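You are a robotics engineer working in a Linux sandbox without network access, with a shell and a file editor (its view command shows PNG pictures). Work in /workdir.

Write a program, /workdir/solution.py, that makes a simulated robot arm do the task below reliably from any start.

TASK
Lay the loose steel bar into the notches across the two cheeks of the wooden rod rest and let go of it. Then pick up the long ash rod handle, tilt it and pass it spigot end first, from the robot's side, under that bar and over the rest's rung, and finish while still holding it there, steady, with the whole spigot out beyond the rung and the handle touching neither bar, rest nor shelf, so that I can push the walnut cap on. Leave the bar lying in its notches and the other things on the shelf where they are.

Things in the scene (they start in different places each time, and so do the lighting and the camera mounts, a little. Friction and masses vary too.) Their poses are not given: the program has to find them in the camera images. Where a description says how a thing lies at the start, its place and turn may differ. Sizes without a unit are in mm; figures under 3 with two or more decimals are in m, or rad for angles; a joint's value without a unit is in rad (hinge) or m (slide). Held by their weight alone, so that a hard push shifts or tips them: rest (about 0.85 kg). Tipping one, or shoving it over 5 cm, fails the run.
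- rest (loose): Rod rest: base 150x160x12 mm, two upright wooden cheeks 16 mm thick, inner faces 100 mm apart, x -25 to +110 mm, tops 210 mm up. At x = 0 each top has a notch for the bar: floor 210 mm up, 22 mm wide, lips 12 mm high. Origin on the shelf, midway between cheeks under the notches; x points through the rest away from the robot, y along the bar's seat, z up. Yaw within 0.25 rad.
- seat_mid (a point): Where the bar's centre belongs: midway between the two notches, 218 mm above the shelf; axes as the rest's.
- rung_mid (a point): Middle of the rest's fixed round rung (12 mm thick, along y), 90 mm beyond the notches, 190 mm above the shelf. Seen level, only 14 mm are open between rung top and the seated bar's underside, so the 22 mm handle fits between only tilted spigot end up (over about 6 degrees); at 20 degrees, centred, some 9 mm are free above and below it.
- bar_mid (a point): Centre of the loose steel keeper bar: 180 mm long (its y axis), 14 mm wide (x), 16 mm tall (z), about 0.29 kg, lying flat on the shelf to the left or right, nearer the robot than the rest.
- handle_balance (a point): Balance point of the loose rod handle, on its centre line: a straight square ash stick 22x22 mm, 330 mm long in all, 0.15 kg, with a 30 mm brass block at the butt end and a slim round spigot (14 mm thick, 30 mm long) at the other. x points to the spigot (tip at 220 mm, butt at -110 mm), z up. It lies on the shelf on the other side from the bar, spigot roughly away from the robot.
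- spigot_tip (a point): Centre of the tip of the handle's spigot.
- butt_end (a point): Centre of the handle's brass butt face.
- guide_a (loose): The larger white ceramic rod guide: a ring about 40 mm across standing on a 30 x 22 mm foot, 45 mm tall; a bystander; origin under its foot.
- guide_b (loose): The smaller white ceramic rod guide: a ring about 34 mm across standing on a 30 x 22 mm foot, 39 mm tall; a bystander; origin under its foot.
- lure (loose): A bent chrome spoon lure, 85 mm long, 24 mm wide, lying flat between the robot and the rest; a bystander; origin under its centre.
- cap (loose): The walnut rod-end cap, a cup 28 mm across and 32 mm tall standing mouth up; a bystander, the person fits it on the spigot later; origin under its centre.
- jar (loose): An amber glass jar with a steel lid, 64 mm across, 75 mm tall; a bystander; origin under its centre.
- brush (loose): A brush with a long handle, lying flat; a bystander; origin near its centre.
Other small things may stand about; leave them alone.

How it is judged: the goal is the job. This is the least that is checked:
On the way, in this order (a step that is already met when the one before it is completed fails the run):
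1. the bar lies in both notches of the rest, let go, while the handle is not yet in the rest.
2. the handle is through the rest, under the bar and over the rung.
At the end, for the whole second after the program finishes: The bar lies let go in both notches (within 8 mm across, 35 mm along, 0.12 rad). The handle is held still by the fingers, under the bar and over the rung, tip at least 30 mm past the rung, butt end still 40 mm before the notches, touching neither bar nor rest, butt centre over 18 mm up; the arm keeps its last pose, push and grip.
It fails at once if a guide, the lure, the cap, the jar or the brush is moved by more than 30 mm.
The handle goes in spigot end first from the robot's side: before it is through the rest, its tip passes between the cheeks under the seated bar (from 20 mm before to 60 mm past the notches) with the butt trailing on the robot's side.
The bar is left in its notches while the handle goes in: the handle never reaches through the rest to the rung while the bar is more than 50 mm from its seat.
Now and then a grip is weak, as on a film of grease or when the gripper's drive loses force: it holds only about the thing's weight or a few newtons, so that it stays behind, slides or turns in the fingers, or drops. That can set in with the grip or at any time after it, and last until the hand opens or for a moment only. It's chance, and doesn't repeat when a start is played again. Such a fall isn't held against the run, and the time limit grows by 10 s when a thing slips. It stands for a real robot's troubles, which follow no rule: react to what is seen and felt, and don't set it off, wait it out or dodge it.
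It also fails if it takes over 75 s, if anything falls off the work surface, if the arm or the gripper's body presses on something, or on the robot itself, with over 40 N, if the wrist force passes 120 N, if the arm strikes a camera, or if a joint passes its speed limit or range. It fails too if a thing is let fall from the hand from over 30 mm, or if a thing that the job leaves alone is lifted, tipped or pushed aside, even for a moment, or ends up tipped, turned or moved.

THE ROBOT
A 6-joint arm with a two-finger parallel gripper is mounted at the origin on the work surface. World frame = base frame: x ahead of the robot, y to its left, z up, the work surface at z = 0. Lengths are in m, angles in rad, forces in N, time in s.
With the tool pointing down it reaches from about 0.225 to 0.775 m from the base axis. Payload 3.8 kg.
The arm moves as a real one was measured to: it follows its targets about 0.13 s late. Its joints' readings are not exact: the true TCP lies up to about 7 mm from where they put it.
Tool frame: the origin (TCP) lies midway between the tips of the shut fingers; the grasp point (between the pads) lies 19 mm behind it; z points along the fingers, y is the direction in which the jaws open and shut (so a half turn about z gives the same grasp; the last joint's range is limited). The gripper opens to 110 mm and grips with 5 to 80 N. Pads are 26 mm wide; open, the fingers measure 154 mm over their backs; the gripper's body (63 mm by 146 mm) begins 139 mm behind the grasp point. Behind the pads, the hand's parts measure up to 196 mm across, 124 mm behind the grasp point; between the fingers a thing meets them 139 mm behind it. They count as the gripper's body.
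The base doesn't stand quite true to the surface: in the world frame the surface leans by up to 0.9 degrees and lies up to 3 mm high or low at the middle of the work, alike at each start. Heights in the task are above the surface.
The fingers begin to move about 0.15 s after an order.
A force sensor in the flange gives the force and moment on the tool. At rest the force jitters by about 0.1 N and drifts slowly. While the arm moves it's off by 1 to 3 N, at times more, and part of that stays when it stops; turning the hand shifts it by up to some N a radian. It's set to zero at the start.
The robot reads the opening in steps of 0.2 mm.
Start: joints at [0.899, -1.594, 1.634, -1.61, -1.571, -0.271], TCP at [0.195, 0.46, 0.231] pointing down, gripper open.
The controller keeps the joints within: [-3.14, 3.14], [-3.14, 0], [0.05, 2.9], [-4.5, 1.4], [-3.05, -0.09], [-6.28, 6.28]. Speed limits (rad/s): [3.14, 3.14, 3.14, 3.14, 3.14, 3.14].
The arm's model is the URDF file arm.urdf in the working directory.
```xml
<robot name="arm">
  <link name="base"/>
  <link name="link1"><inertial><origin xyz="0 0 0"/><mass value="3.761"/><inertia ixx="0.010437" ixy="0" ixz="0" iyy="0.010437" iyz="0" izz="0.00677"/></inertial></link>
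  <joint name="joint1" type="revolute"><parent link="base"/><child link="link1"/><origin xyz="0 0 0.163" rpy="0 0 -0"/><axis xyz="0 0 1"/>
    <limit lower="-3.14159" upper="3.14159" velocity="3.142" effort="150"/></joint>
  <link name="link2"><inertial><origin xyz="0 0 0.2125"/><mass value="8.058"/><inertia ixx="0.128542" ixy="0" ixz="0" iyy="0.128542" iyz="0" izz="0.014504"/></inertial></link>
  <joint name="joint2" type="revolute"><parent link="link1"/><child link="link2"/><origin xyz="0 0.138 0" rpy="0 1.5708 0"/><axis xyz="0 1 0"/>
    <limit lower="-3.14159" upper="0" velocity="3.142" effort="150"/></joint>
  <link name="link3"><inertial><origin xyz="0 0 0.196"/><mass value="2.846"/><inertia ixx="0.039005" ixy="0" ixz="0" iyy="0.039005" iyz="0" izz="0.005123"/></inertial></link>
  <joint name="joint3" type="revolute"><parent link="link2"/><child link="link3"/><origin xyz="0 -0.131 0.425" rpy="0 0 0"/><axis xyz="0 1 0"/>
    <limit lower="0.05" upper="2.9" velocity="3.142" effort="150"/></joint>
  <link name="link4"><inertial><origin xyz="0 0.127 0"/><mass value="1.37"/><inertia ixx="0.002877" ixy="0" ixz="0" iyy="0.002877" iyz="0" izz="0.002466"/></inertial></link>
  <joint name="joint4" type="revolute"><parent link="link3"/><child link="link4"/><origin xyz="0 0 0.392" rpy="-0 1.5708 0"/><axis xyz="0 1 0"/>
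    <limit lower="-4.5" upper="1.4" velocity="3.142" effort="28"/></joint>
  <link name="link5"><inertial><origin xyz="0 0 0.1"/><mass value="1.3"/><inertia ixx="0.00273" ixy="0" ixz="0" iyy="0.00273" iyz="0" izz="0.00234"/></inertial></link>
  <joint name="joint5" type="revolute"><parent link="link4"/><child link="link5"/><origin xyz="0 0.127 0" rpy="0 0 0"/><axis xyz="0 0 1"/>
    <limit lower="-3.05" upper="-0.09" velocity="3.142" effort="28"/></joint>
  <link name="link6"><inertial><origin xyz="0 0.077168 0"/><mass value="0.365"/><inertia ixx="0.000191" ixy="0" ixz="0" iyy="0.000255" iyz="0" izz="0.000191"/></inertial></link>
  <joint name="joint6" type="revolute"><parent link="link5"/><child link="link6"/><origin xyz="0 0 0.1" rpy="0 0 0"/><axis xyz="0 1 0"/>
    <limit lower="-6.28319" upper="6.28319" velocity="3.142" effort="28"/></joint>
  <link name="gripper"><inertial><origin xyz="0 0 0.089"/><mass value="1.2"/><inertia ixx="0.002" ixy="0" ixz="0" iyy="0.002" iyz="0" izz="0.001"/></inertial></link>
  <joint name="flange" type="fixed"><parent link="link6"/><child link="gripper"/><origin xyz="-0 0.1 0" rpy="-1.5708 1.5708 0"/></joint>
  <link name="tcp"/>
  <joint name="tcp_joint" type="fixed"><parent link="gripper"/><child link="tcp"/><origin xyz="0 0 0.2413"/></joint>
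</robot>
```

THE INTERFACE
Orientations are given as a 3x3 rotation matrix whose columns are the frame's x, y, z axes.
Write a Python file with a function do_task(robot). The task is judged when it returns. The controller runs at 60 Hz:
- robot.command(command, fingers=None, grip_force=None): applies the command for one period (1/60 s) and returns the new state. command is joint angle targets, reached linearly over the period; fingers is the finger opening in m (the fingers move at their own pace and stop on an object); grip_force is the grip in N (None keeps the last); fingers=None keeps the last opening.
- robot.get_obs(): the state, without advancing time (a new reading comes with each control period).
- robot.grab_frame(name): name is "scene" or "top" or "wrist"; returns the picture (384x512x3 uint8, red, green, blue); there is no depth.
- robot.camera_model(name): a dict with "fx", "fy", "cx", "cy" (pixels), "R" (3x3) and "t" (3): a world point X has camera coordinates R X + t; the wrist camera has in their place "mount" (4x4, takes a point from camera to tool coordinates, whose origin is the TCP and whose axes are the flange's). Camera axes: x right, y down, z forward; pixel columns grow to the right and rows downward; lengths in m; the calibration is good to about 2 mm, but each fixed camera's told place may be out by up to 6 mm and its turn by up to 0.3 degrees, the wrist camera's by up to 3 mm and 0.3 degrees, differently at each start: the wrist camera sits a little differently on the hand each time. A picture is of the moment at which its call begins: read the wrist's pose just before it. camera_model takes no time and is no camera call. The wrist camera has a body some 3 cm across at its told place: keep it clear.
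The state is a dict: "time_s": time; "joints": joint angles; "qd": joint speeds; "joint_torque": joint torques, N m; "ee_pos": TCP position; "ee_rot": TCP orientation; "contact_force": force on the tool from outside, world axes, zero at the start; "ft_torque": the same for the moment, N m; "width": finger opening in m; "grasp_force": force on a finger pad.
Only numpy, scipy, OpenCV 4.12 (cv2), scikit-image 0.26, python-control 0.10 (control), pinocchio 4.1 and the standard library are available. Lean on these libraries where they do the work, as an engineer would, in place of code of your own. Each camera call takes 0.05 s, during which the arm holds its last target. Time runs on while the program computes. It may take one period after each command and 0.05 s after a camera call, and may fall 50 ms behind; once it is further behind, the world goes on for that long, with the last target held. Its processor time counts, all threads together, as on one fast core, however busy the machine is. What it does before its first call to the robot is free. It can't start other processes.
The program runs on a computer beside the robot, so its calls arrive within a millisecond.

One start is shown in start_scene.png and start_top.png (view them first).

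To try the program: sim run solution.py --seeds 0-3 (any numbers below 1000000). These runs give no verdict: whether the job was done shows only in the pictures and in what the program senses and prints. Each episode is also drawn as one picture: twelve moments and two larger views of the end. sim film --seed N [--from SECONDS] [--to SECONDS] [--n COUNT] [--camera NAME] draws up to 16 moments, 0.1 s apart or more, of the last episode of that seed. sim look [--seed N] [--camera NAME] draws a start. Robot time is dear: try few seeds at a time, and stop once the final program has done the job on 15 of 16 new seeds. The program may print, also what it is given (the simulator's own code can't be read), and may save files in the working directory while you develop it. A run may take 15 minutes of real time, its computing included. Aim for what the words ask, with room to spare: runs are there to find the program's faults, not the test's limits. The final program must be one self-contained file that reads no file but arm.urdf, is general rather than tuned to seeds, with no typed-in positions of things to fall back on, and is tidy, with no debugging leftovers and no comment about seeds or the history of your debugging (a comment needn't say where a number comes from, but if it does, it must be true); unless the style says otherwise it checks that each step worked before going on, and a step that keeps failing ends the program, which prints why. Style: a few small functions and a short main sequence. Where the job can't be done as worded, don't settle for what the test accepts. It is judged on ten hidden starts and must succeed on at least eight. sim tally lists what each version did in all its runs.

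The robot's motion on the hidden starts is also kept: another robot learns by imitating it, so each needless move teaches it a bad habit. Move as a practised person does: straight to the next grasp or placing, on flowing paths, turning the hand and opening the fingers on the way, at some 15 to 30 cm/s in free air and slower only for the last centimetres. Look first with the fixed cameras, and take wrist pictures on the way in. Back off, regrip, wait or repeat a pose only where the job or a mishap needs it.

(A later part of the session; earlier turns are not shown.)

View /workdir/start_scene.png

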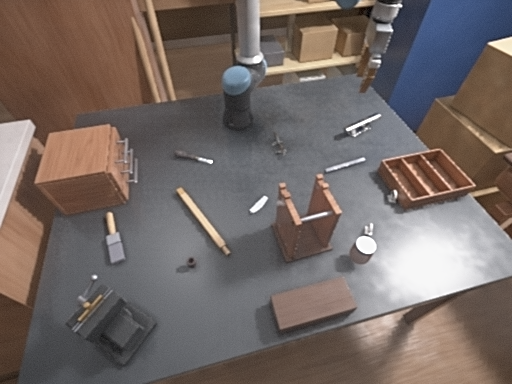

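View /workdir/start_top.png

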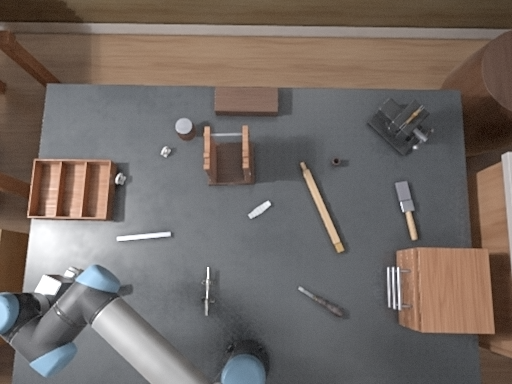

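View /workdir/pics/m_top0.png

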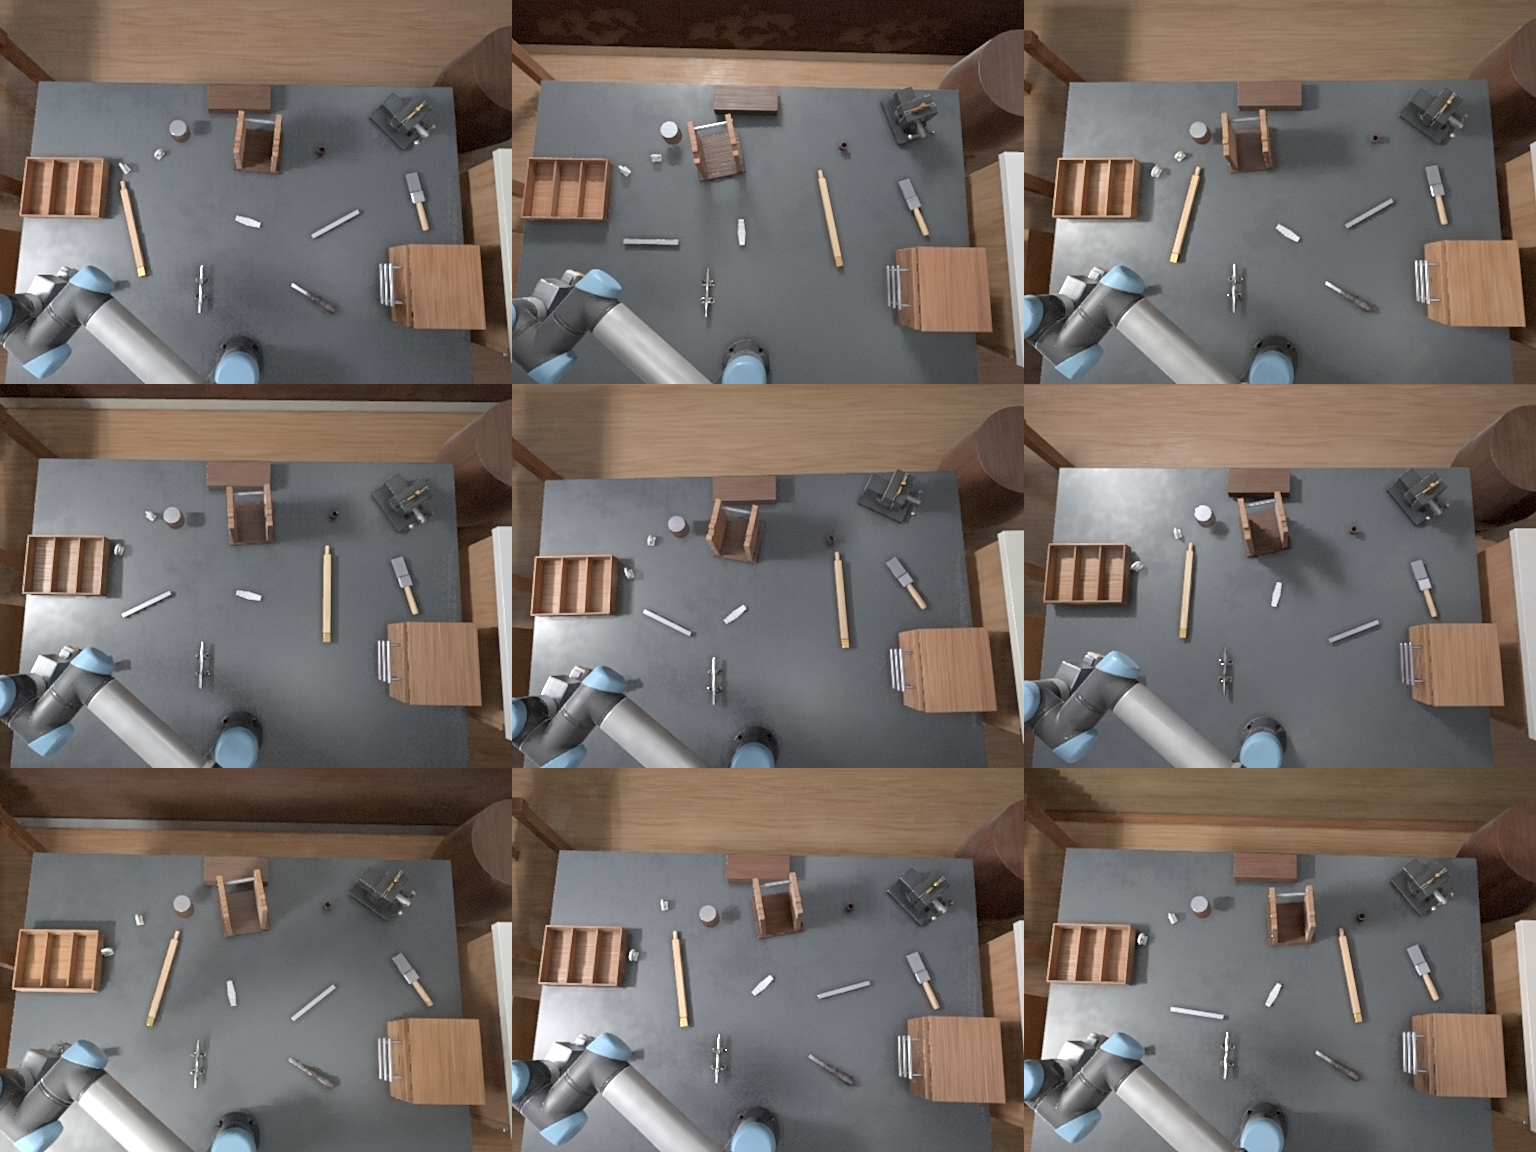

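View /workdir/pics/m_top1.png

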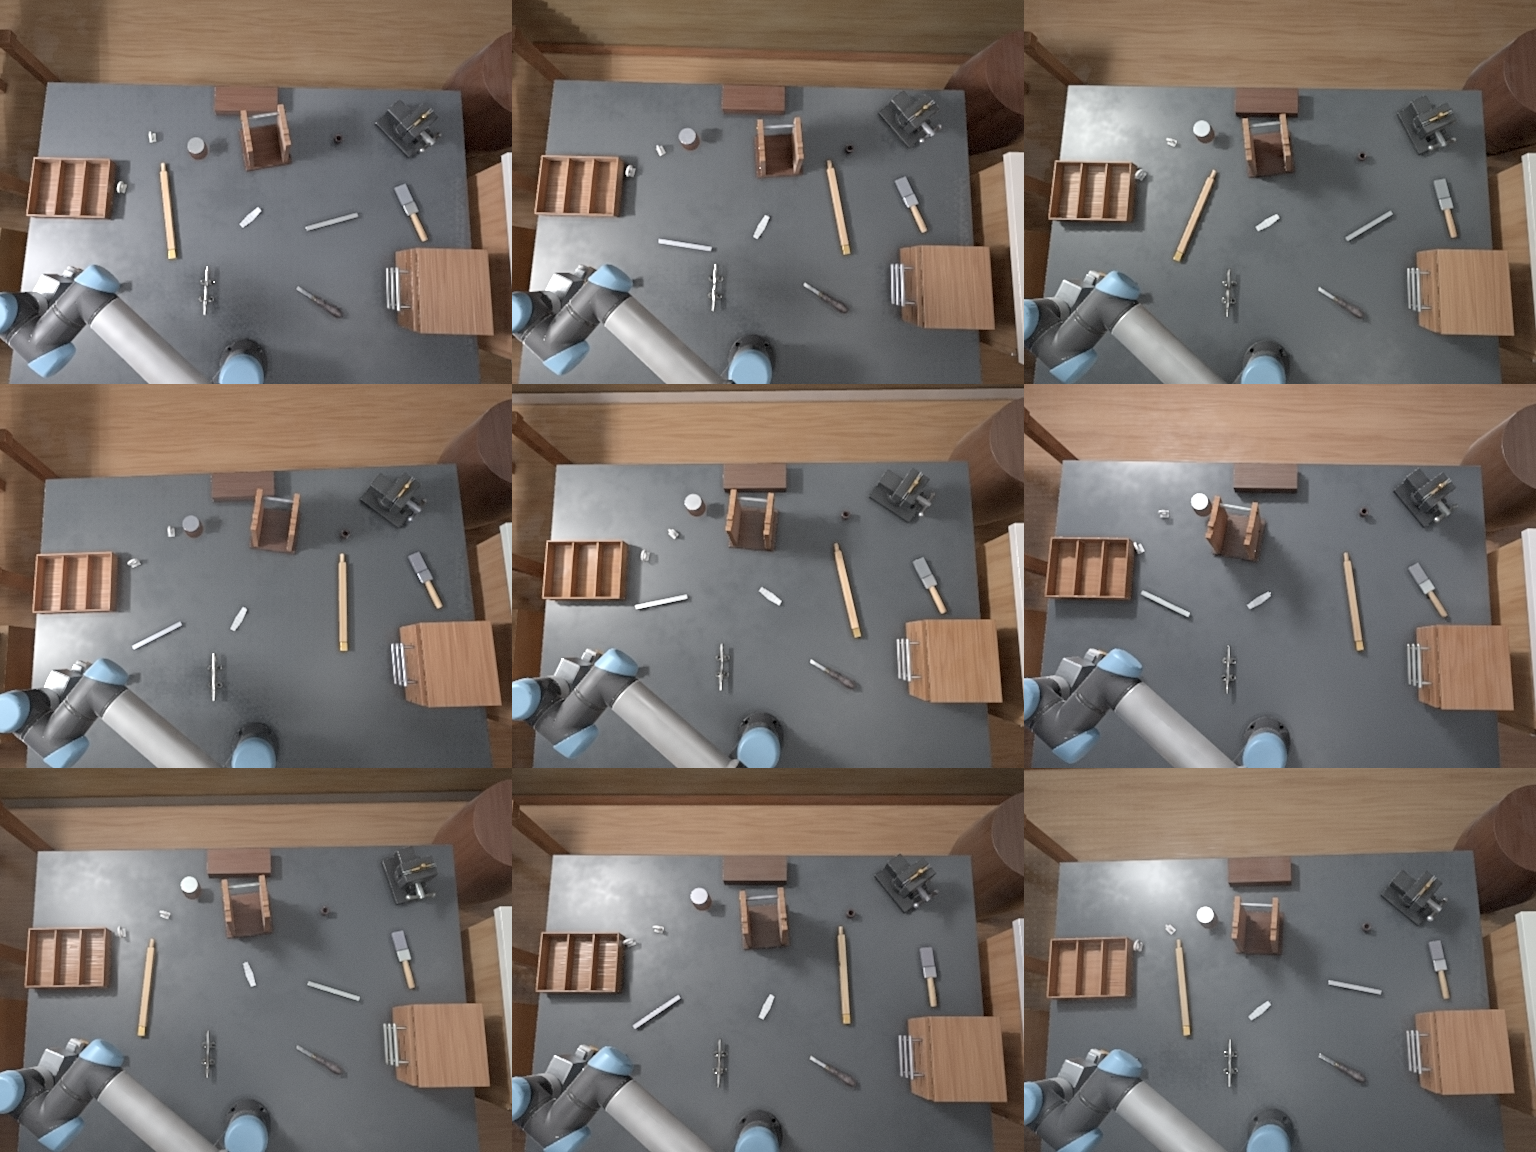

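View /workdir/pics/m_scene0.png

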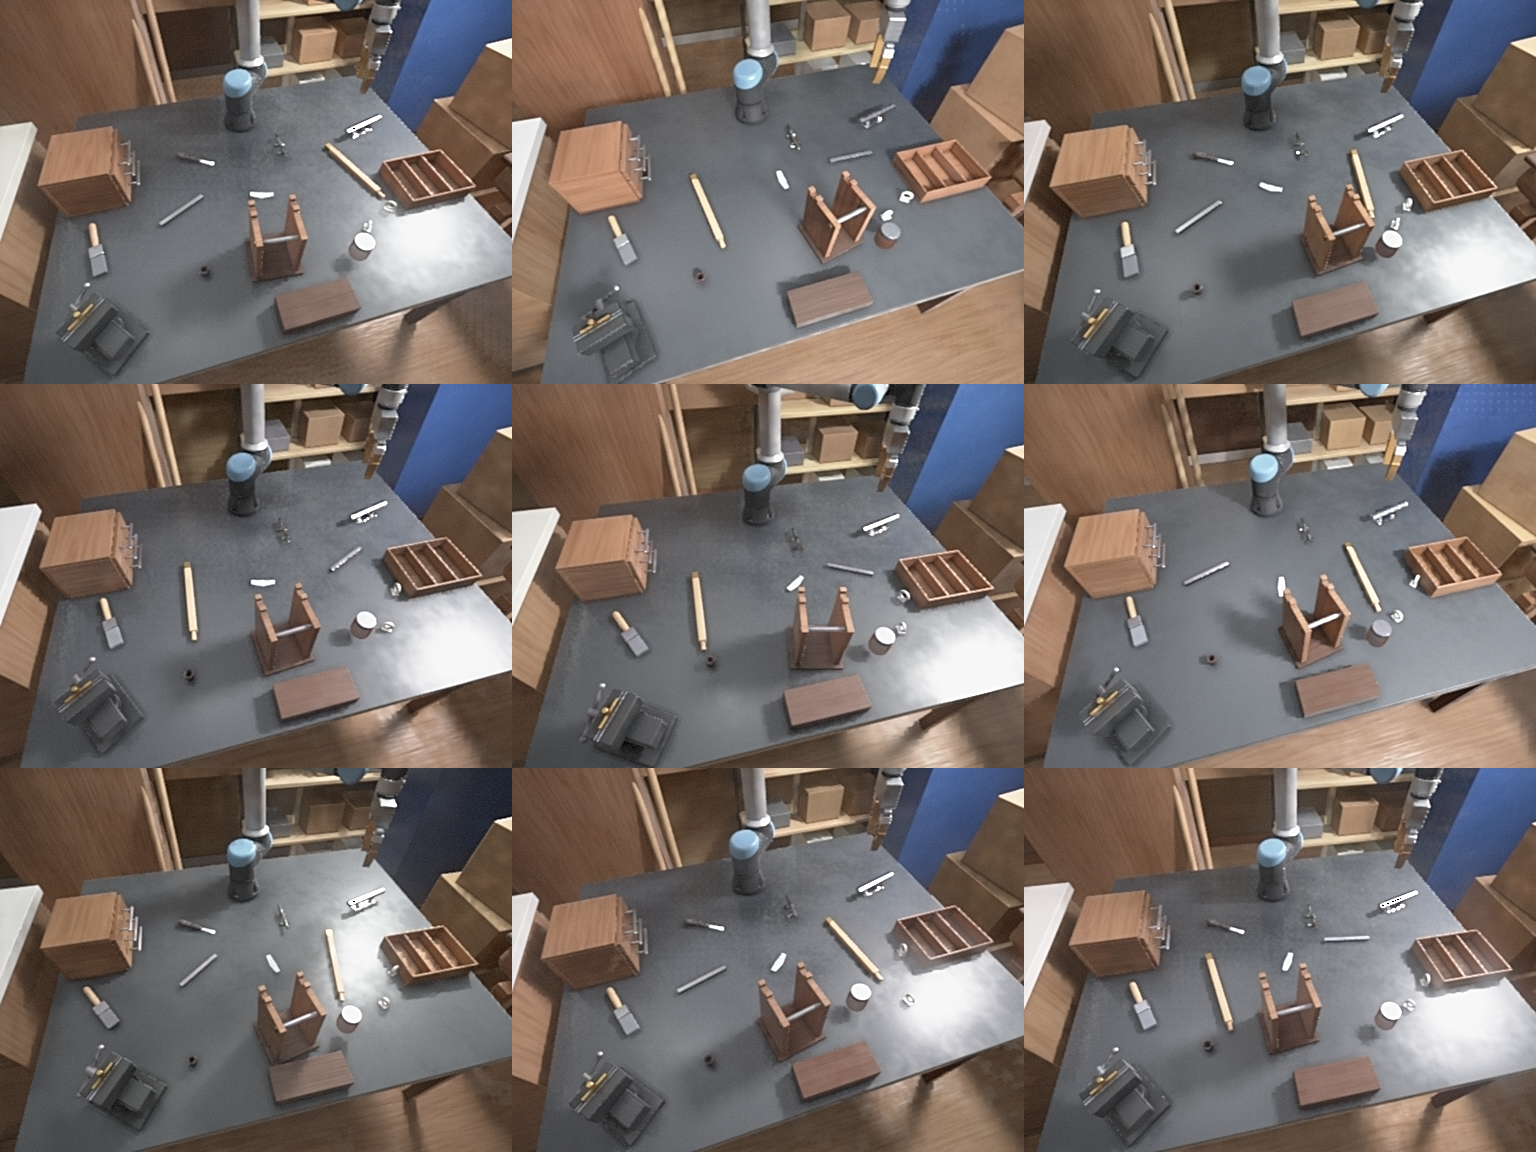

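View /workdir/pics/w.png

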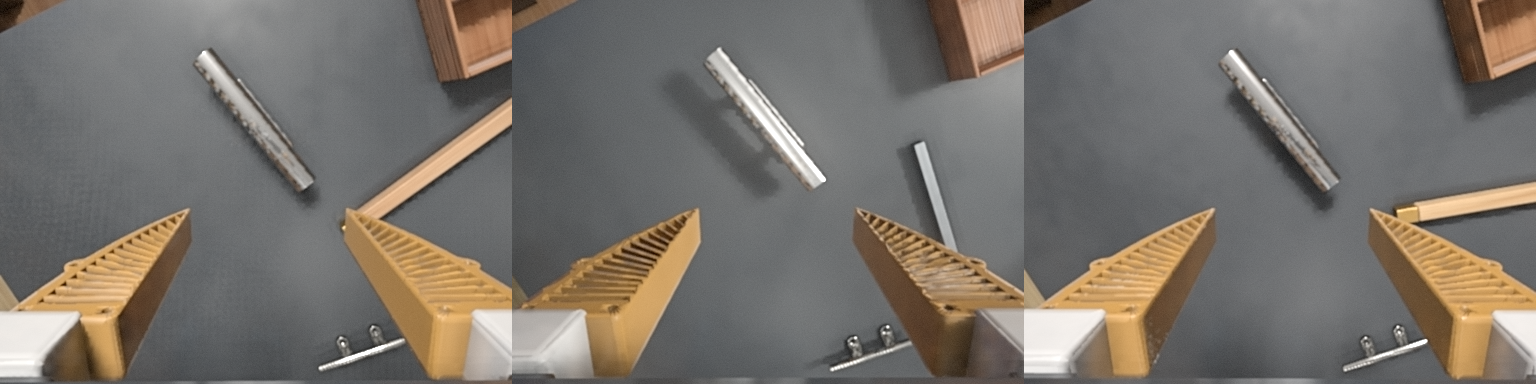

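```bash
cd /workdir; cat > dev.py <<'E'
import pickle,cv2,numpy as np
def L(i): return pickle.load(open(f'/workdir/data/{i}.pkl','rb'))
def save(n,im): cv2.imwrite(f'/workdir/pics/{n}.png',np.ascontiguousarray(im[...,::-1]))
def crop(im,c,w,s): 
    im=cv2.copyMakeBorder(im,w,w,w,w,0); x,y=int(c[0]),int(c[1])
    return cv2.resize(im[y:y+2*w,x:x+2*w],None,fx=s,fy=s,interpolation=cv2.INTER_CUBIC)
E
python3 - <<'E'
from dev import *
a=[crop(L(0)['top'],(258,142),45,6),crop(L(1)['top'],(205,148),45,6),crop(L(4)['top'],(222,146),45,6)]
b=[crop(L(0)['scene'],(277,238),54,5),crop(L(1)['scene'],(325,215),54,5),crop(L(4)['scene'],(308,243),54,5)]
save('z',np.vstack([np.hstack(a),np.hstack(b)]))
for n in ('top','scene'):
    m=L(0)[n+'_m'];print(-np.array(m['R']).T@m['t'])
E
```

View /workdir/pics/z.png

```text
[ 0.29669849 -0.03883288  1.46701106]
[ 1.07996385 -0.20224267  0.8499977 ]
```

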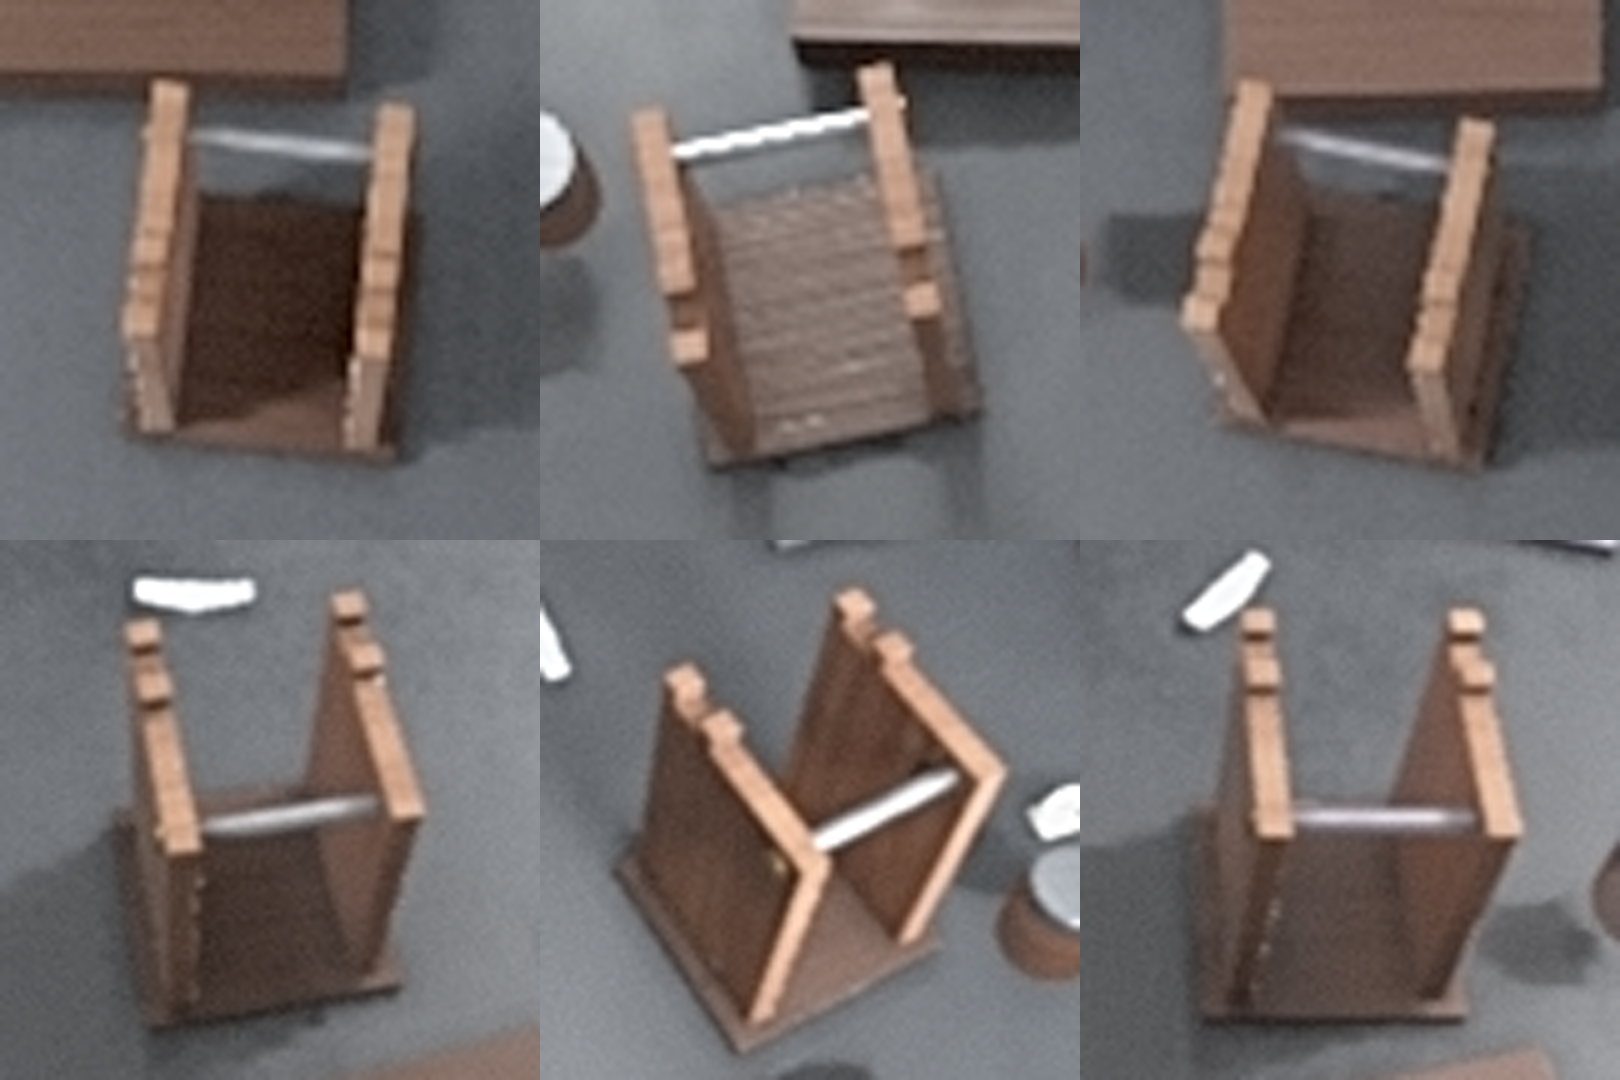

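```bash
cd /workdir; cat > vis.py <<'E'
import itertools
import cv2
import numpy as np
from scipy.spatial.transform import Rotation, Slerp
from scipy.stats import qmc

cv2.setNumThreads(1)

def pose(xyz=(0, 0, 0), yaw=0.0, tilt=0.0):
    """4x4 pose; a positive tilt raises the x axis."""
    T = np.eye(4)
    T[:3, :3] = Rotation.from_euler("ZY", [yaw, -tilt]).as_matrix()
    T[:3, 3] = xyz
    return T

def apply(T, points):
    return np.asarray(points) @ T[:3, :3].T + T[:3, 3]

def nudge(T, step):
    D = np.eye(4)
    D[:3, :3] = Rotation.from_rotvec(step[3:]).as_matrix()
    D[:3, 3] = step[:3]
    return T @ D

def yaw_of(T):
    return np.arctan2(T[1, 0], T[0, 0])

inv = np.linalg.inv

class Shape:
    """A thing made of boxes (x0, x1, y0, y1, z0, z1 in mm), with points along its edges."""
    def __init__(self, boxes, spacing):
        self.boxes = np.reshape(boxes, (-1, 3, 2)) / 1000
        points, tangents = [], []
        for box, axis in itertools.product(self.boxes, range(3)):
            along, u, v = np.roll(np.eye(3), -axis, axis=0)
            lo, hi = box[axis]
            n = max(int((hi - lo) / spacing), 3)
            for s, a, b in itertools.product(np.linspace(lo, hi, n + 2)[1:-1], u @ box, v @ box):
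                p = s * along + a * u + b * v
                around = p + 2e-4 * np.array([u + v, u - v, v - u, -u - v])[:, None]
                inside = ((around > self.boxes[..., 0]) & (around < self.boxes[..., 1])).all(2).any(1)
                if inside.sum() == 1:
                    points.append(p)
                    tangents.append(along)
        self.points, self.tangents = np.array(points), np.array(tangents)

    def hides(self, eye, points):
        """Which points lie behind this thing, seen from eye (all in the thing's frame)."""
        rays = (points - eye)[:, None, :] + 1e-12
        a = (self.boxes[..., 0] + 2e-4 - eye) / rays
        b = (self.boxes[..., 1] - 2e-4 - eye) / rays
        enter, leave = np.minimum(a, b).max(2), np.maximum(a, b).min(2)
        return ((enter < leave) & (enter < 1) & (leave > 0)).any(1)

REST = Shape([(-32.5, 117.5, -80, 80, 0, 12)]
             + [(x0, x1, y, y + 16, z0, z1) for y in (-66, 50) for x0, x1, z0, z1 in
                ((-25, 110, 12, 210), (-25, -11, 210, 222), (11, 25, 210, 222))], 0.009)
BAR = Shape([(-90, 90, -7, 7, -8, 8)], 0.005)
HANDLE = Shape([(-110, 190, -11, 11, -11, 11), (190, 220, -6, 6, -6, 6)], 0.006)

class View:
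    def __init__(self, image, model, frame, blockers=()):
        self.image = image.astype(np.float32)
        self.focal = np.array([model["fx"], model["fy"]])
        self.centre = np.array([model["cx"], model["cy"]])
        self.frame = frame
        self.blockers = list(blockers)

    def project(self, points):
        p = apply(inv(self.frame), points)
        return p[..., :2] / np.maximum(p[..., 2:], 1e-3) * self.focal + self.centre

    def sample(self, pixels):
        return cv2.remap(self.image, pixels.astype(np.float32), None, cv2.INTER_LINEAR, borderMode=cv2.BORDER_REPLICATE)

def fixed(img, m):
    T=np.eye(4);T[:3,:3]=m['R'];T[:3,3]=m['t']
    return View(img,m,inv(T))

CELL = 0.003
def plan_view(view, height, centre, half):
    s = np.arange(-half, half + CELL/2, CELL)
    x, y = np.meshgrid(centre[0] + s, centre[1] + s)
    return view.sample(view.project(np.dstack([x, y, np.full_like(x, height)])))

def box(img, length, width=CELL):
    return cv2.blur(img, (int(length / CELL / 2) * 2 + 1, int(width / CELL / 2) * 2 + 1))

def shift(img, along=0.0, across=0.0):
    return np.roll(img, (-round(across / CELL), -round(along / CELL)), (0, 1))

def stripe(img, length, width, contrast):
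    """How much each cell looks like the middle of a bright stripe along the rows."""
    img = box(img, 0.012)
    side = width / 2 + 0.005
    ridge = np.clip((img - np.maximum(shift(img, across=side), shift(img, across=-side))) / contrast, -0.3, 1)
    beyond = box(np.maximum(ridge,0), 0.02)
    gap = length / 2 + 0.015
    return box(ridge, length) - 0.3 * (shift(beyond, gap) + shift(beyond, -gap))

def search(view, height, feature, score, yaws, count=1):
    centre, half = np.array([0.45, 0.0]), 0.6
    plan = feature(plan_view(view, height, centre, half))
    n = len(plan); mid = (n - 1) / 2
    found = []
    for yaw in yaws:
        M = cv2.getRotationMatrix2D((mid, mid), np.degrees(yaw), 1)
        s = score(cv2.warpAffine(plan, M, (n, n)))
        s = cv2.warpAffine(s, M, (n, n), flags=cv2.WARP_INVERSE_MAP)
        s[:, :int(mid - 0.33 / CELL)] = s[:, int(mid + 0.33 / CELL):] = 0
        for _ in range(count):
            _, best, _, at = cv2.minMaxLoc(s)
            found.append((best, *(centre + (np.array(at) - mid) * CELL), yaw))
            cv2.circle(s,at,15,0,-1)
    found.sort(reverse=True)
    out=[]
    for f in found:
        if all(np.hypot(f[1]-g[1],f[2]-g[2])>0.06 for g in out): out.append(f)
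    return np.array(out[:4])

def grey(im): return im.mean(2)
def warm(im): return im[...,0]-im[...,2]
def wood(im): return im[...,0]+ (im[...,0]-im[...,2])
E
cat > t1.py <<'E'
from dev import *; from vis import *; import time
np.set_printoptions(precision=3,suppress=True,linewidth=200)
for i in range(16):
    d=L(i); v=fixed(d['top'],d['top_m']); t=time.time()
    def rs(im):
        s=stripe(im,.135,.016,40); return (shift(s,.0425,.058)+shift(s,.0425,-.058))/2
    r=search(v,.213,wood,rs,np.arange(-.3,.31,.04),2)
    h=search(v,.02,warm,lambda im:stripe(im,.33,.022,30),np.arange(-1.57,1.57,.04),2)
    b=search(v,.014,grey,lambda im:stripe(im,.18,.014,20),np.arange(0,3.14,.05),3)
    print(i,round(time.time()-t,2),'R',r[0],r[1:2,0],'H',h[0],h[1:2,0],'B',b[0],b[1])
E
python3 t1.py
```

```text
0 1.21 R [ 0.848  0.648 -0.039 -0.18 ] [0.46] H [0.95  0.423 0.369 0.27 ] [0.493] B [ 0.998  0.441 -0.312  2.05 ] [0.981 0.756 0.021 3.05 ]
1 1.04 R [0.898 0.636 0.108 0.22 ] [0.457] H [ 0.927  0.471 -0.261  0.19 ] [0.421] B [0.992 0.381 0.33  1.55 ] [0.978 0.654 0.588 1.55 ]
2 0.91 R [0.979 0.654 0.084 0.1  ] [0.477] H [ 0.928  0.468  0.3   -0.21 ] [0.517] B [ 0.994  0.471 -0.315  2.05 ] [0.932 0.549 0.282 2.95 ]
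3 0.99 R [ 0.991  0.672 -0.03   0.1  ] [0.569] H [ 0.92   0.468 -0.294 -0.01 ] [0.424] B [0.991 0.423 0.324 2.   ] [0.893 0.219 0.126 0.   ]
4 0.99 R [ 0.986  0.663  0.06  -0.26 ] [0.512] H [ 0.941  0.48  -0.3    0.03 ] [0.592] B [0.992 0.417 0.294 1.1  ] [0.981 0.741 0.003 2.95 ]
5 1.04 R [ 0.871  0.66  -0.006  0.18 ] [0.468] H [ 0.945  0.495  0.261 -0.05 ] [0.432] B [ 0.972  0.351 -0.3    1.9  ] [0.895 0.426 0.267 3.05 ]
6 1.04 R [ 0.866  0.69  -0.009  0.14 ] [0.499] H [ 0.915  0.498  0.252 -0.25 ] [0.551] B [1.    0.456 0.6   1.45 ] [0.992 0.654 0.582 1.5  ]
7 1.03 R [ 0.972  0.675 -0.054  0.18 ] [0.65] H [0.89  0.48  0.273 0.19 ] [0.559] B [ 0.985  0.462 -0.285  1.9  ] [0.937 0.657 0.582 1.55 ]
8 1.09 R [ 0.955  0.639 -0.075  0.1  ] [0.483] H [ 0.938  0.501 -0.282  0.19 ] [0.605] B [1.    0.357 0.234 1.45 ] [0.953 0.654 0.585 1.6  ]
9 1.07 R [0.979 0.66  0.009 0.14 ] [0.513] H [ 0.933  0.483  0.255 -0.37 ] [0.512] B [ 0.99   0.453 -0.333  2.1  ] [0.884 0.465 0.591 1.55 ]
10 1.06 R [ 0.897  0.675 -0.072 -0.22 ] [0.492] H [ 0.934  0.456 -0.303 -0.05 ] [0.635] B [0.993 0.357 0.327 2.   ] [0.988 0.654 0.582 1.55 ]
11 0.98 R [ 0.971  0.651  0.03  -0.1  ] [0.501] H [ 0.936  0.471 -0.291  0.19 ] [0.565] B [0.993 0.438 0.339 1.75 ] [ 0.977  0.216 -0.495  0.05 ]
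12 1.06 R [ 0.978  0.63   0.123 -0.14 ] [0.489] H [ 0.906  0.453 -0.273  0.11 ] [0.509] B [1.    0.438 0.354 1.15 ] [ 0.886  0.225 -0.492  0.05 ]
13 1.08 R [ 0.97   0.663 -0.003  0.1  ] [0.491] H [ 0.941  0.456  0.342 -0.09 ] [0.438] B [ 0.981  0.432 -0.291  1.2  ] [0.887 0.534 0.339 3.1  ]
14 1.06 R [ 0.975  0.642 -0.009  0.1  ] [0.475] H [ 0.851  0.519 -0.273  0.03 ] [0.516] B [0.985 0.387 0.342 2.2  ] [ 0.893  0.231 -0.495  0.   ]
15 1.08 R [ 0.975  0.618  0.033 -0.1  ] [0.478] H [0.939 0.477 0.291 0.11 ] [0.362] B [ 0.987  0.462 -0.297  1.4  ] [ 0.917  0.204 -0.228  1.05 ]
```

```bash
cd /workdir; python3 - <<'E'
s=open('vis.py').read()
s=s[:s.index('CELL = 0.003')]+'''
def edge_profiles(shape, T, view, reach):
    """For each visible edge point: the edge strength across it, and how a nudge of T moves it."""
    world = apply(T, shape.points)
    pixels = view.project(world)
    seen = ((pixels > 4) & (pixels < (507, 376))).all(1)
    for thing, at in [(shape, T)] + view.blockers:
        back = inv(at)
        seen[seen] = ~thing.hides(apply(back, view.frame[:3, 3]), apply(back, world[seen]))
    points, pixels = shape.points[seen], pixels[seen]
    along = view.project(apply(T, points + 1e-3 * shape.tangents[seen])) - pixels
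    along /= np.linalg.norm(along, axis=1, keepdims=True) + 1e-12
    normal = along[:, ::-1] * (1, -1)
    moved = view.project(np.array([apply(nudge(T, d), points) for d in 1e-4 * np.eye(6)]))
    jacobian = ((moved - pixels) * normal).sum(2).T / 1e-4
    if not len(points):
        return np.zeros((0, 4 * reach + 1)), jacobian
    line = pixels[:, None] + np.arange(-reach - 0.5, reach + 1, 0.5)[:, None] * normal[:, None]
    colours = sum(view.sample(line + k * along[:, None]) for k in (-1.5, 0, 1.5)) / 3
    return np.linalg.norm(colours[:, 2:] - colours[:, :-2], axis=2), jacobian


SCATTER = qmc.MultivariateNormalQMC(np.zeros(6), seed=0).random(1024)


def fit(shape, T, views, sigma):
    """Align the shape's edges with the pictures. sigma: how far T may be off along its six freedoms.
    Returns the pose and the share of edge points that found an edge."""
    def measure(T, reach):
        return map(np.vstack, zip(*(edge_profiles(shape, T, v, reach) for v in views)))

    sigma = np.array(sigma) + 1e-6
    reach = 30
    strength, J = measure(T, reach)
    if len(J) < 20:
        return T, 0.0
    strength = (strength / (strength + 25)).astype(np.float32)
    total = np.zeros(6)
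    rows = np.arange(len(J)) * strength.shape[1]
    for scale, blur in ((1, 2.5), (0.4, 1.5), (0.15, 0.7)):
        tries = total + SCATTER * sigma * scale
        tries[0] = total
        soft = cv2.GaussianBlur(strength, (0, 1), blur)
        at = np.clip((2 * tries @ J.T + 2 * reach + 0.5).astype(int), 0, 4 * reach)
        score = soft.take(at + rows).mean(1) - 0.003 * ((tries / sigma) ** 2).sum(1)
        total = tries[score.argmax()]
    for reach in (2, 2, 2):
        strength, J = measure(nudge(T, total), reach)
        if len(J) < 20:
            return T, 0.0
        offsets = np.arange(-reach, reach + 0.1, 0.5)
        rows = np.arange(len(J))
        peak = np.clip((strength * np.exp(-offsets ** 2 / 8))[:, 1:-1].argmax(1) + 1, 1, 4 * reach - 1)
        a, b, c = (strength[rows, peak + k] for k in (-1, 0, 1))
        miss = offsets[peak] + 0.5 * np.clip((c - a) / np.maximum(2 * (2 * b - a - c), 1e-6), -1.5, 1.5)
        step = np.zeros(6)
        for _ in range(4):
            w = b ** 2 / (b ** 2 + 15 ** 2) / (1 + ((miss - J @ step) / 0.5) ** 2)
            step = np.linalg.solve(J.T * w @ J + np.diag(sigma ** -2), J.T @ (w * miss) - total / sigma ** 2)
        total = total + step
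    return nudge(T, total), np.mean((abs(miss - J @ step) < 0.8) & (b > 10))

'''+s[s.index('CELL = 0.003'):]
open('vis.py','w').write(s)
E
cat >> dev.py <<'E'
def overlay(S,view,items,scale=4,w=None):
    im=cv2.resize(view.image.astype(np.uint8),None,fx=scale,fy=scale,interpolation=cv2.INTER_CUBIC)
    allp=[]
    for k,(shape,T) in enumerate(items):
        world=S.apply(T,shape.points); seen=np.ones(len(world),bool)
        for th,at in [(shape,T)]+view.blockers:
            b=np.linalg.inv(at); seen&=~th.hides(S.apply(b,view.frame[:3,3]),S.apply(b,world))
        p=(view.project(world[seen])+.5)*scale-.5; allp.append(p)
        for q in p:
            if abs(q).max()<1e4: cv2.circle(im,(int(round(q[0]*8)),int(round(q[1]*8))),8,[(0,255,0),(255,0,255),(0,255,255)][k%3],-1,cv2.LINE_AA,3)
    if w:
        c=(allp[0].min(0)+allp[0].max(0))/2
        return crop(im,c,w,1)
    return im
E
cat > t2.py <<'E'
from dev import *; from vis import *; import time, vis
np.set_printoptions(precision=3,suppress=True,linewidth=200)
ims=[]
for i in range(16):
    d=L(i); v=fixed(d['top'],d['top_m']); sc=fixed(d['scene'],d['scene_m'])
    def rs(im):
        s=stripe(im,.135,.016,40); return (shift(s,.0425,.058)+shift(s,.0425,-.058))/2
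    r=search(v,.213,wood,rs,np.arange(-.3,.31,.04),2)[0];t=time.time()
    T,q=fit(REST,pose((r[1],r[2],0),r[3]),[v],(.006,.006,.001,.005,.005,.07));t=time.time()-t
    T2,q2=fit(REST,T,[sc],(.008,.008,.005,.005,.005,.015))
    print(i,round(t,3),r,T[:3,3],round(yaw_of(T),3),round(q,2),'scene',(T2-T)[:3,3]*1000,round(yaw_of(T2),3),round(q2,2))
    b=search(v,.014,grey,lambda im:stripe(im,.18,.014,20),np.arange(0,3.14,.05),3)
    for c in b[:3]:
        B,q=fit(BAR,pose((c[1],c[2],.008),c[3]),[v],(.004,.002,.001,.0,.0,.02))
        B2,q2=fit(BAR,B,[sc],(.007,.007,.001,.0,.0,.01))
        print('     ',c,round(q,2),round(q2,2),(B2-B)[:3,3]*1000)
    if i<6: ims+=[overlay(vis,v,[(REST,T)],4,200),overlay(vis,sc,[(REST,T2)],4,200)]
save('z',np.vstack([np.hstack(ims[k:k+4]) for k in (0,4,8)]))
E
python3 t2.py
```

View /workdir/pics/z.png

```text
0 0.042 [ 0.848  0.648 -0.039 -0.18 ] [ 0.652 -0.044  0.   ] -0.09 0.8 scene [ 0.857 -1.075  2.143] -0.092 0.68
      [ 0.998  0.441 -0.312  2.05 ] 1.0 0.71 [-3.722 -0.214  0.07 ]
      [0.981 0.756 0.021 3.05 ] 0.63 0.17 [-5.311 13.294  0.129]
      [0.967 0.66  0.585 1.55 ] 0.4 0.57 [ 7.655 -2.545 -0.165]
1 0.037 [0.898 0.636 0.108 0.22 ] [ 0.637  0.108 -0.   ] 0.232 0.86 scene [ 6.939 -7.568 -6.385] 0.217 0.78
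      [0.992 0.381 0.33  1.55 ] 0.91 0.63 [15.004 -8.903 -0.379]
      [0.978 0.654 0.588 1.55 ] 0.4 0.33 [-4.686 -2.238  0.019]
      [ 0.915  0.252 -0.543  0.05 ] 0.44 0.4 [ 0.791  2.592 -0.053]
2 0.033 [0.979 0.654 0.084 0.1  ] [ 0.649  0.083 -0.   ] 0.097 0.69 scene [-5.692  0.935 -1.651] 0.092 0.69
      [ 0.994  0.471 -0.315  2.05 ] 1.0 0.7 [-7.975  3.46   0.154]
      [0.932 0.549 0.282 2.95 ] 0.43 0.36 [-5.448  3.244  0.123]
      [ 0.925  0.228 -0.498  0.05 ] 0.55 0.46 [-0.055 12.704 -0.076]
3 0.07 [ 0.991  0.672 -0.03   0.1  ] [ 0.669 -0.034 -0.   ] 0.099 0.66 scene [ 1.442  5.63  -3.836] 0.079 0.7
      [0.991 0.423 0.324 2.   ] 0.98 0.63 [ 8.18  -1.551 -0.176]
      [0.893 0.219 0.126 0.   ] 0.56 0.44 [-4.016  8.465  0.126]
      [ 0.891  0.222 -0.504  0.   ] 0.39 0.52 [ 5.714  0.538 -0.119]
4 0.038 [ 0.986  0.663  0.06  -0.26 ] [ 0.661  0.059 -0.   ] -0.215 0.78 scene [-0.609 -0.661  0.243] -0.218 0.69
      [0.992 0.417 0.294 1.1  ] 1.0 0.95 [-0.35   0.939 -0.026]
      [0.981 0.741 0.003 2.95 ] 0.58 0.26 [-8.872 -2.645  0.022]
      [0.979 0.657 0.579 1.55 ] 0.39 0.37 [-9.043 -4.498  0.02 ]
5 0.062 [ 0.871  0.66  -0.006  0.18 ] [ 0.658 -0.011 -0.   ] 0.204 0.76 scene [ 2.144 -0.889 -1.356] 0.192 0.84
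      [ 0.972  0.351 -0.3    1.9  ] 1.0 0.74 [-0.895 -3.424  0.044]
      [0.895 0.426 0.267 3.05 ] 0.52 0.53 [-2.264  2.034  0.082]
      [0.886 0.657 0.579 1.6  ] 0.33 0.35 [-16.051  -2.486   0.173]
6 0.035 [ 0.866  0.69  -0.009  0.14 ] [ 0.692 -0.015  0.   ] 0.197 0.81 scene [-0.387 -0.323 -1.664] 0.19 0.66
      [1.    0.456 0.6   1.45 ] 0.48 0.37 [-27.291   1.172   0.461]
      [0.992 0.654 0.582 1.5  ] 0.42 0.36 [-28.744  -2.366   0.231]
      [ 0.969  0.426 -0.249  2.2  ] 1.0 0.67 [-1.855 -0.399  0.003]
7 0.041 [ 0.972  0.675 -0.054  0.18 ] [ 0.676 -0.059  0.   ] 0.203 0.72 scene [ 0.386  3.117 -0.789] 0.188 0.61
      [ 0.985  0.462 -0.285  1.9  ] 0.99 0.79 [-5.863  4.558  0.078]
      [0.937 0.657 0.582 1.55 ] 0.4 0.6 [ 8.711 -0.744 -0.092]
      [ 0.931  0.207 -0.546  0.05 ] 0.38 0.25 [-7.258 12.677  0.047]
8 0.041 [ 0.955  0.639 -0.075  0.1  ] [ 0.637 -0.08   0.   ] 0.095 0.81 scene [ 8.992  1.8   -2.69 ] 0.088 0.65
      [1.    0.357 0.234 1.45 ] 1.0 0.74 [15.239 -3.001 -0.331]
      [0.953 0.654 0.585 1.6  ] 0.48 0.62 [-25.252  -0.827   0.242]
      [0.889 0.216 0.129 0.   ] 0.52 0.39 [-1.803  4.963  0.053]
9 0.067 [0.979 0.66  0.009 0.14 ] [ 0.658  0.007 -0.   ] 0.148 0.7 scene [-7.867 -1.282 -1.891] 0.137 0.81
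      [ 0.99   0.453 -0.333  2.1  ] 1.0 0.65 [-9.36   0.164  0.132]
      [0.884 0.465 0.591 1.55 ] 0.71 0.4 [-10.492   4.423   0.208]
      [ 0.881  0.21  -0.225  1.05 ] 0.75 0.56 [-11.421 -12.731   0.201]
10 0.031 [ 0.897  0.675 -0.072 -0.22 ] [ 0.672 -0.076 -0.   ] -0.171 0.83 scene [ 3.725  2.234 -3.612] -0.184 0.65
      [0.993 0.357 0.327 2.   ] 0.96 0.65 [11.622 -0.033 -0.235]
      [0.988 0.654 0.582 1.55 ] 0.41 0.62 [13.927  4.294 -0.109]
      [ 0.935  0.723 -0.144  2.9  ] 0.43 0.26 [ 2.989  2.346 -0.032]
11 0.064 [ 0.971  0.651  0.03  -0.1  ] [ 0.649  0.033 -0.   ] -0.105 0.68 scene [ 5.732 -6.063 -4.172] -0.11 0.69
      [0.993 0.438 0.339 1.75 ] 0.98 0.62 [ 8.195 -7.526 -0.223]
      [ 0.977  0.216 -0.495  0.05 ] 0.57 0.49 [0.091 3.982 0.001]
      [ 0.953  0.738 -0.024  3.   ] 0.59 0.39 [ -2.703 -13.838  -0.018]
12 0.036 [ 0.978  0.63   0.123 -0.14 ] [ 0.629  0.122 -0.   ] -0.156 0.65 scene [ 1.444 -5.217 -9.001] -0.168 0.79
      [1.    0.438 0.354 1.15 ] 0.98 0.68 [ 14.051 -12.735  -0.435]
      [ 0.886  0.225 -0.492  0.05 ] 0.69 0.48 [ 2.184  6.185 -0.088]
      [0.867 0.459 0.564 1.55 ] 0.61 0.48 [-24.45    3.993   0.472]
13 0.038 [ 0.97   0.663 -0.003  0.1  ] [ 0.661 -0.007  0.   ] 0.12 0.69 scene [-9.885 -4.417 -4.114] 0.102 0.8
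      [ 0.981  0.432 -0.291  1.2  ] 0.95 0.66 [-11.603  -5.656   0.198]
      [0.887 0.534 0.339 3.1  ] 0.44 0.55 [-10.33   -4.741   0.111]
      [ 0.88   0.213 -0.222  1.05 ] 0.63 0.6 [ -9.909 -10.477   0.192]
14 0.036 [ 0.975  0.642 -0.009  0.1  ] [ 0.64  -0.012 -0.   ] 0.112 0.65 scene [-2.153 -0.7   -2.732] 0.091 0.73
      [0.985 0.387 0.342 2.2  ] 0.93 0.83 [ 1.912 -1.817 -0.062]
      [ 0.893  0.231 -0.495  0.   ] 0.56 0.43 [ 3.603 14.485 -0.178]
      [ 0.893  0.207 -0.225  1.05 ] 0.73 0.54 [-5.843 -9.033  0.068]
15 0.062 [ 0.975  0.618  0.033 -0.1  ] [0.618 0.03  0.   ] -0.065 0.75 scene [ 1.7   -0.857 -3.954] -0.081 0.88
      [ 0.987  0.462 -0.297  1.4  ] 0.97 0.7 [-1.257  2.314 -0.015]
      [ 0.917  0.204 -0.228  1.05 ] 0.74 0.48 [-3.242 -6.676  0.016]
      [ 0.89   0.225 -0.498  0.05 ] 0.6 0.46 [-0.21  15.521 -0.075]
```

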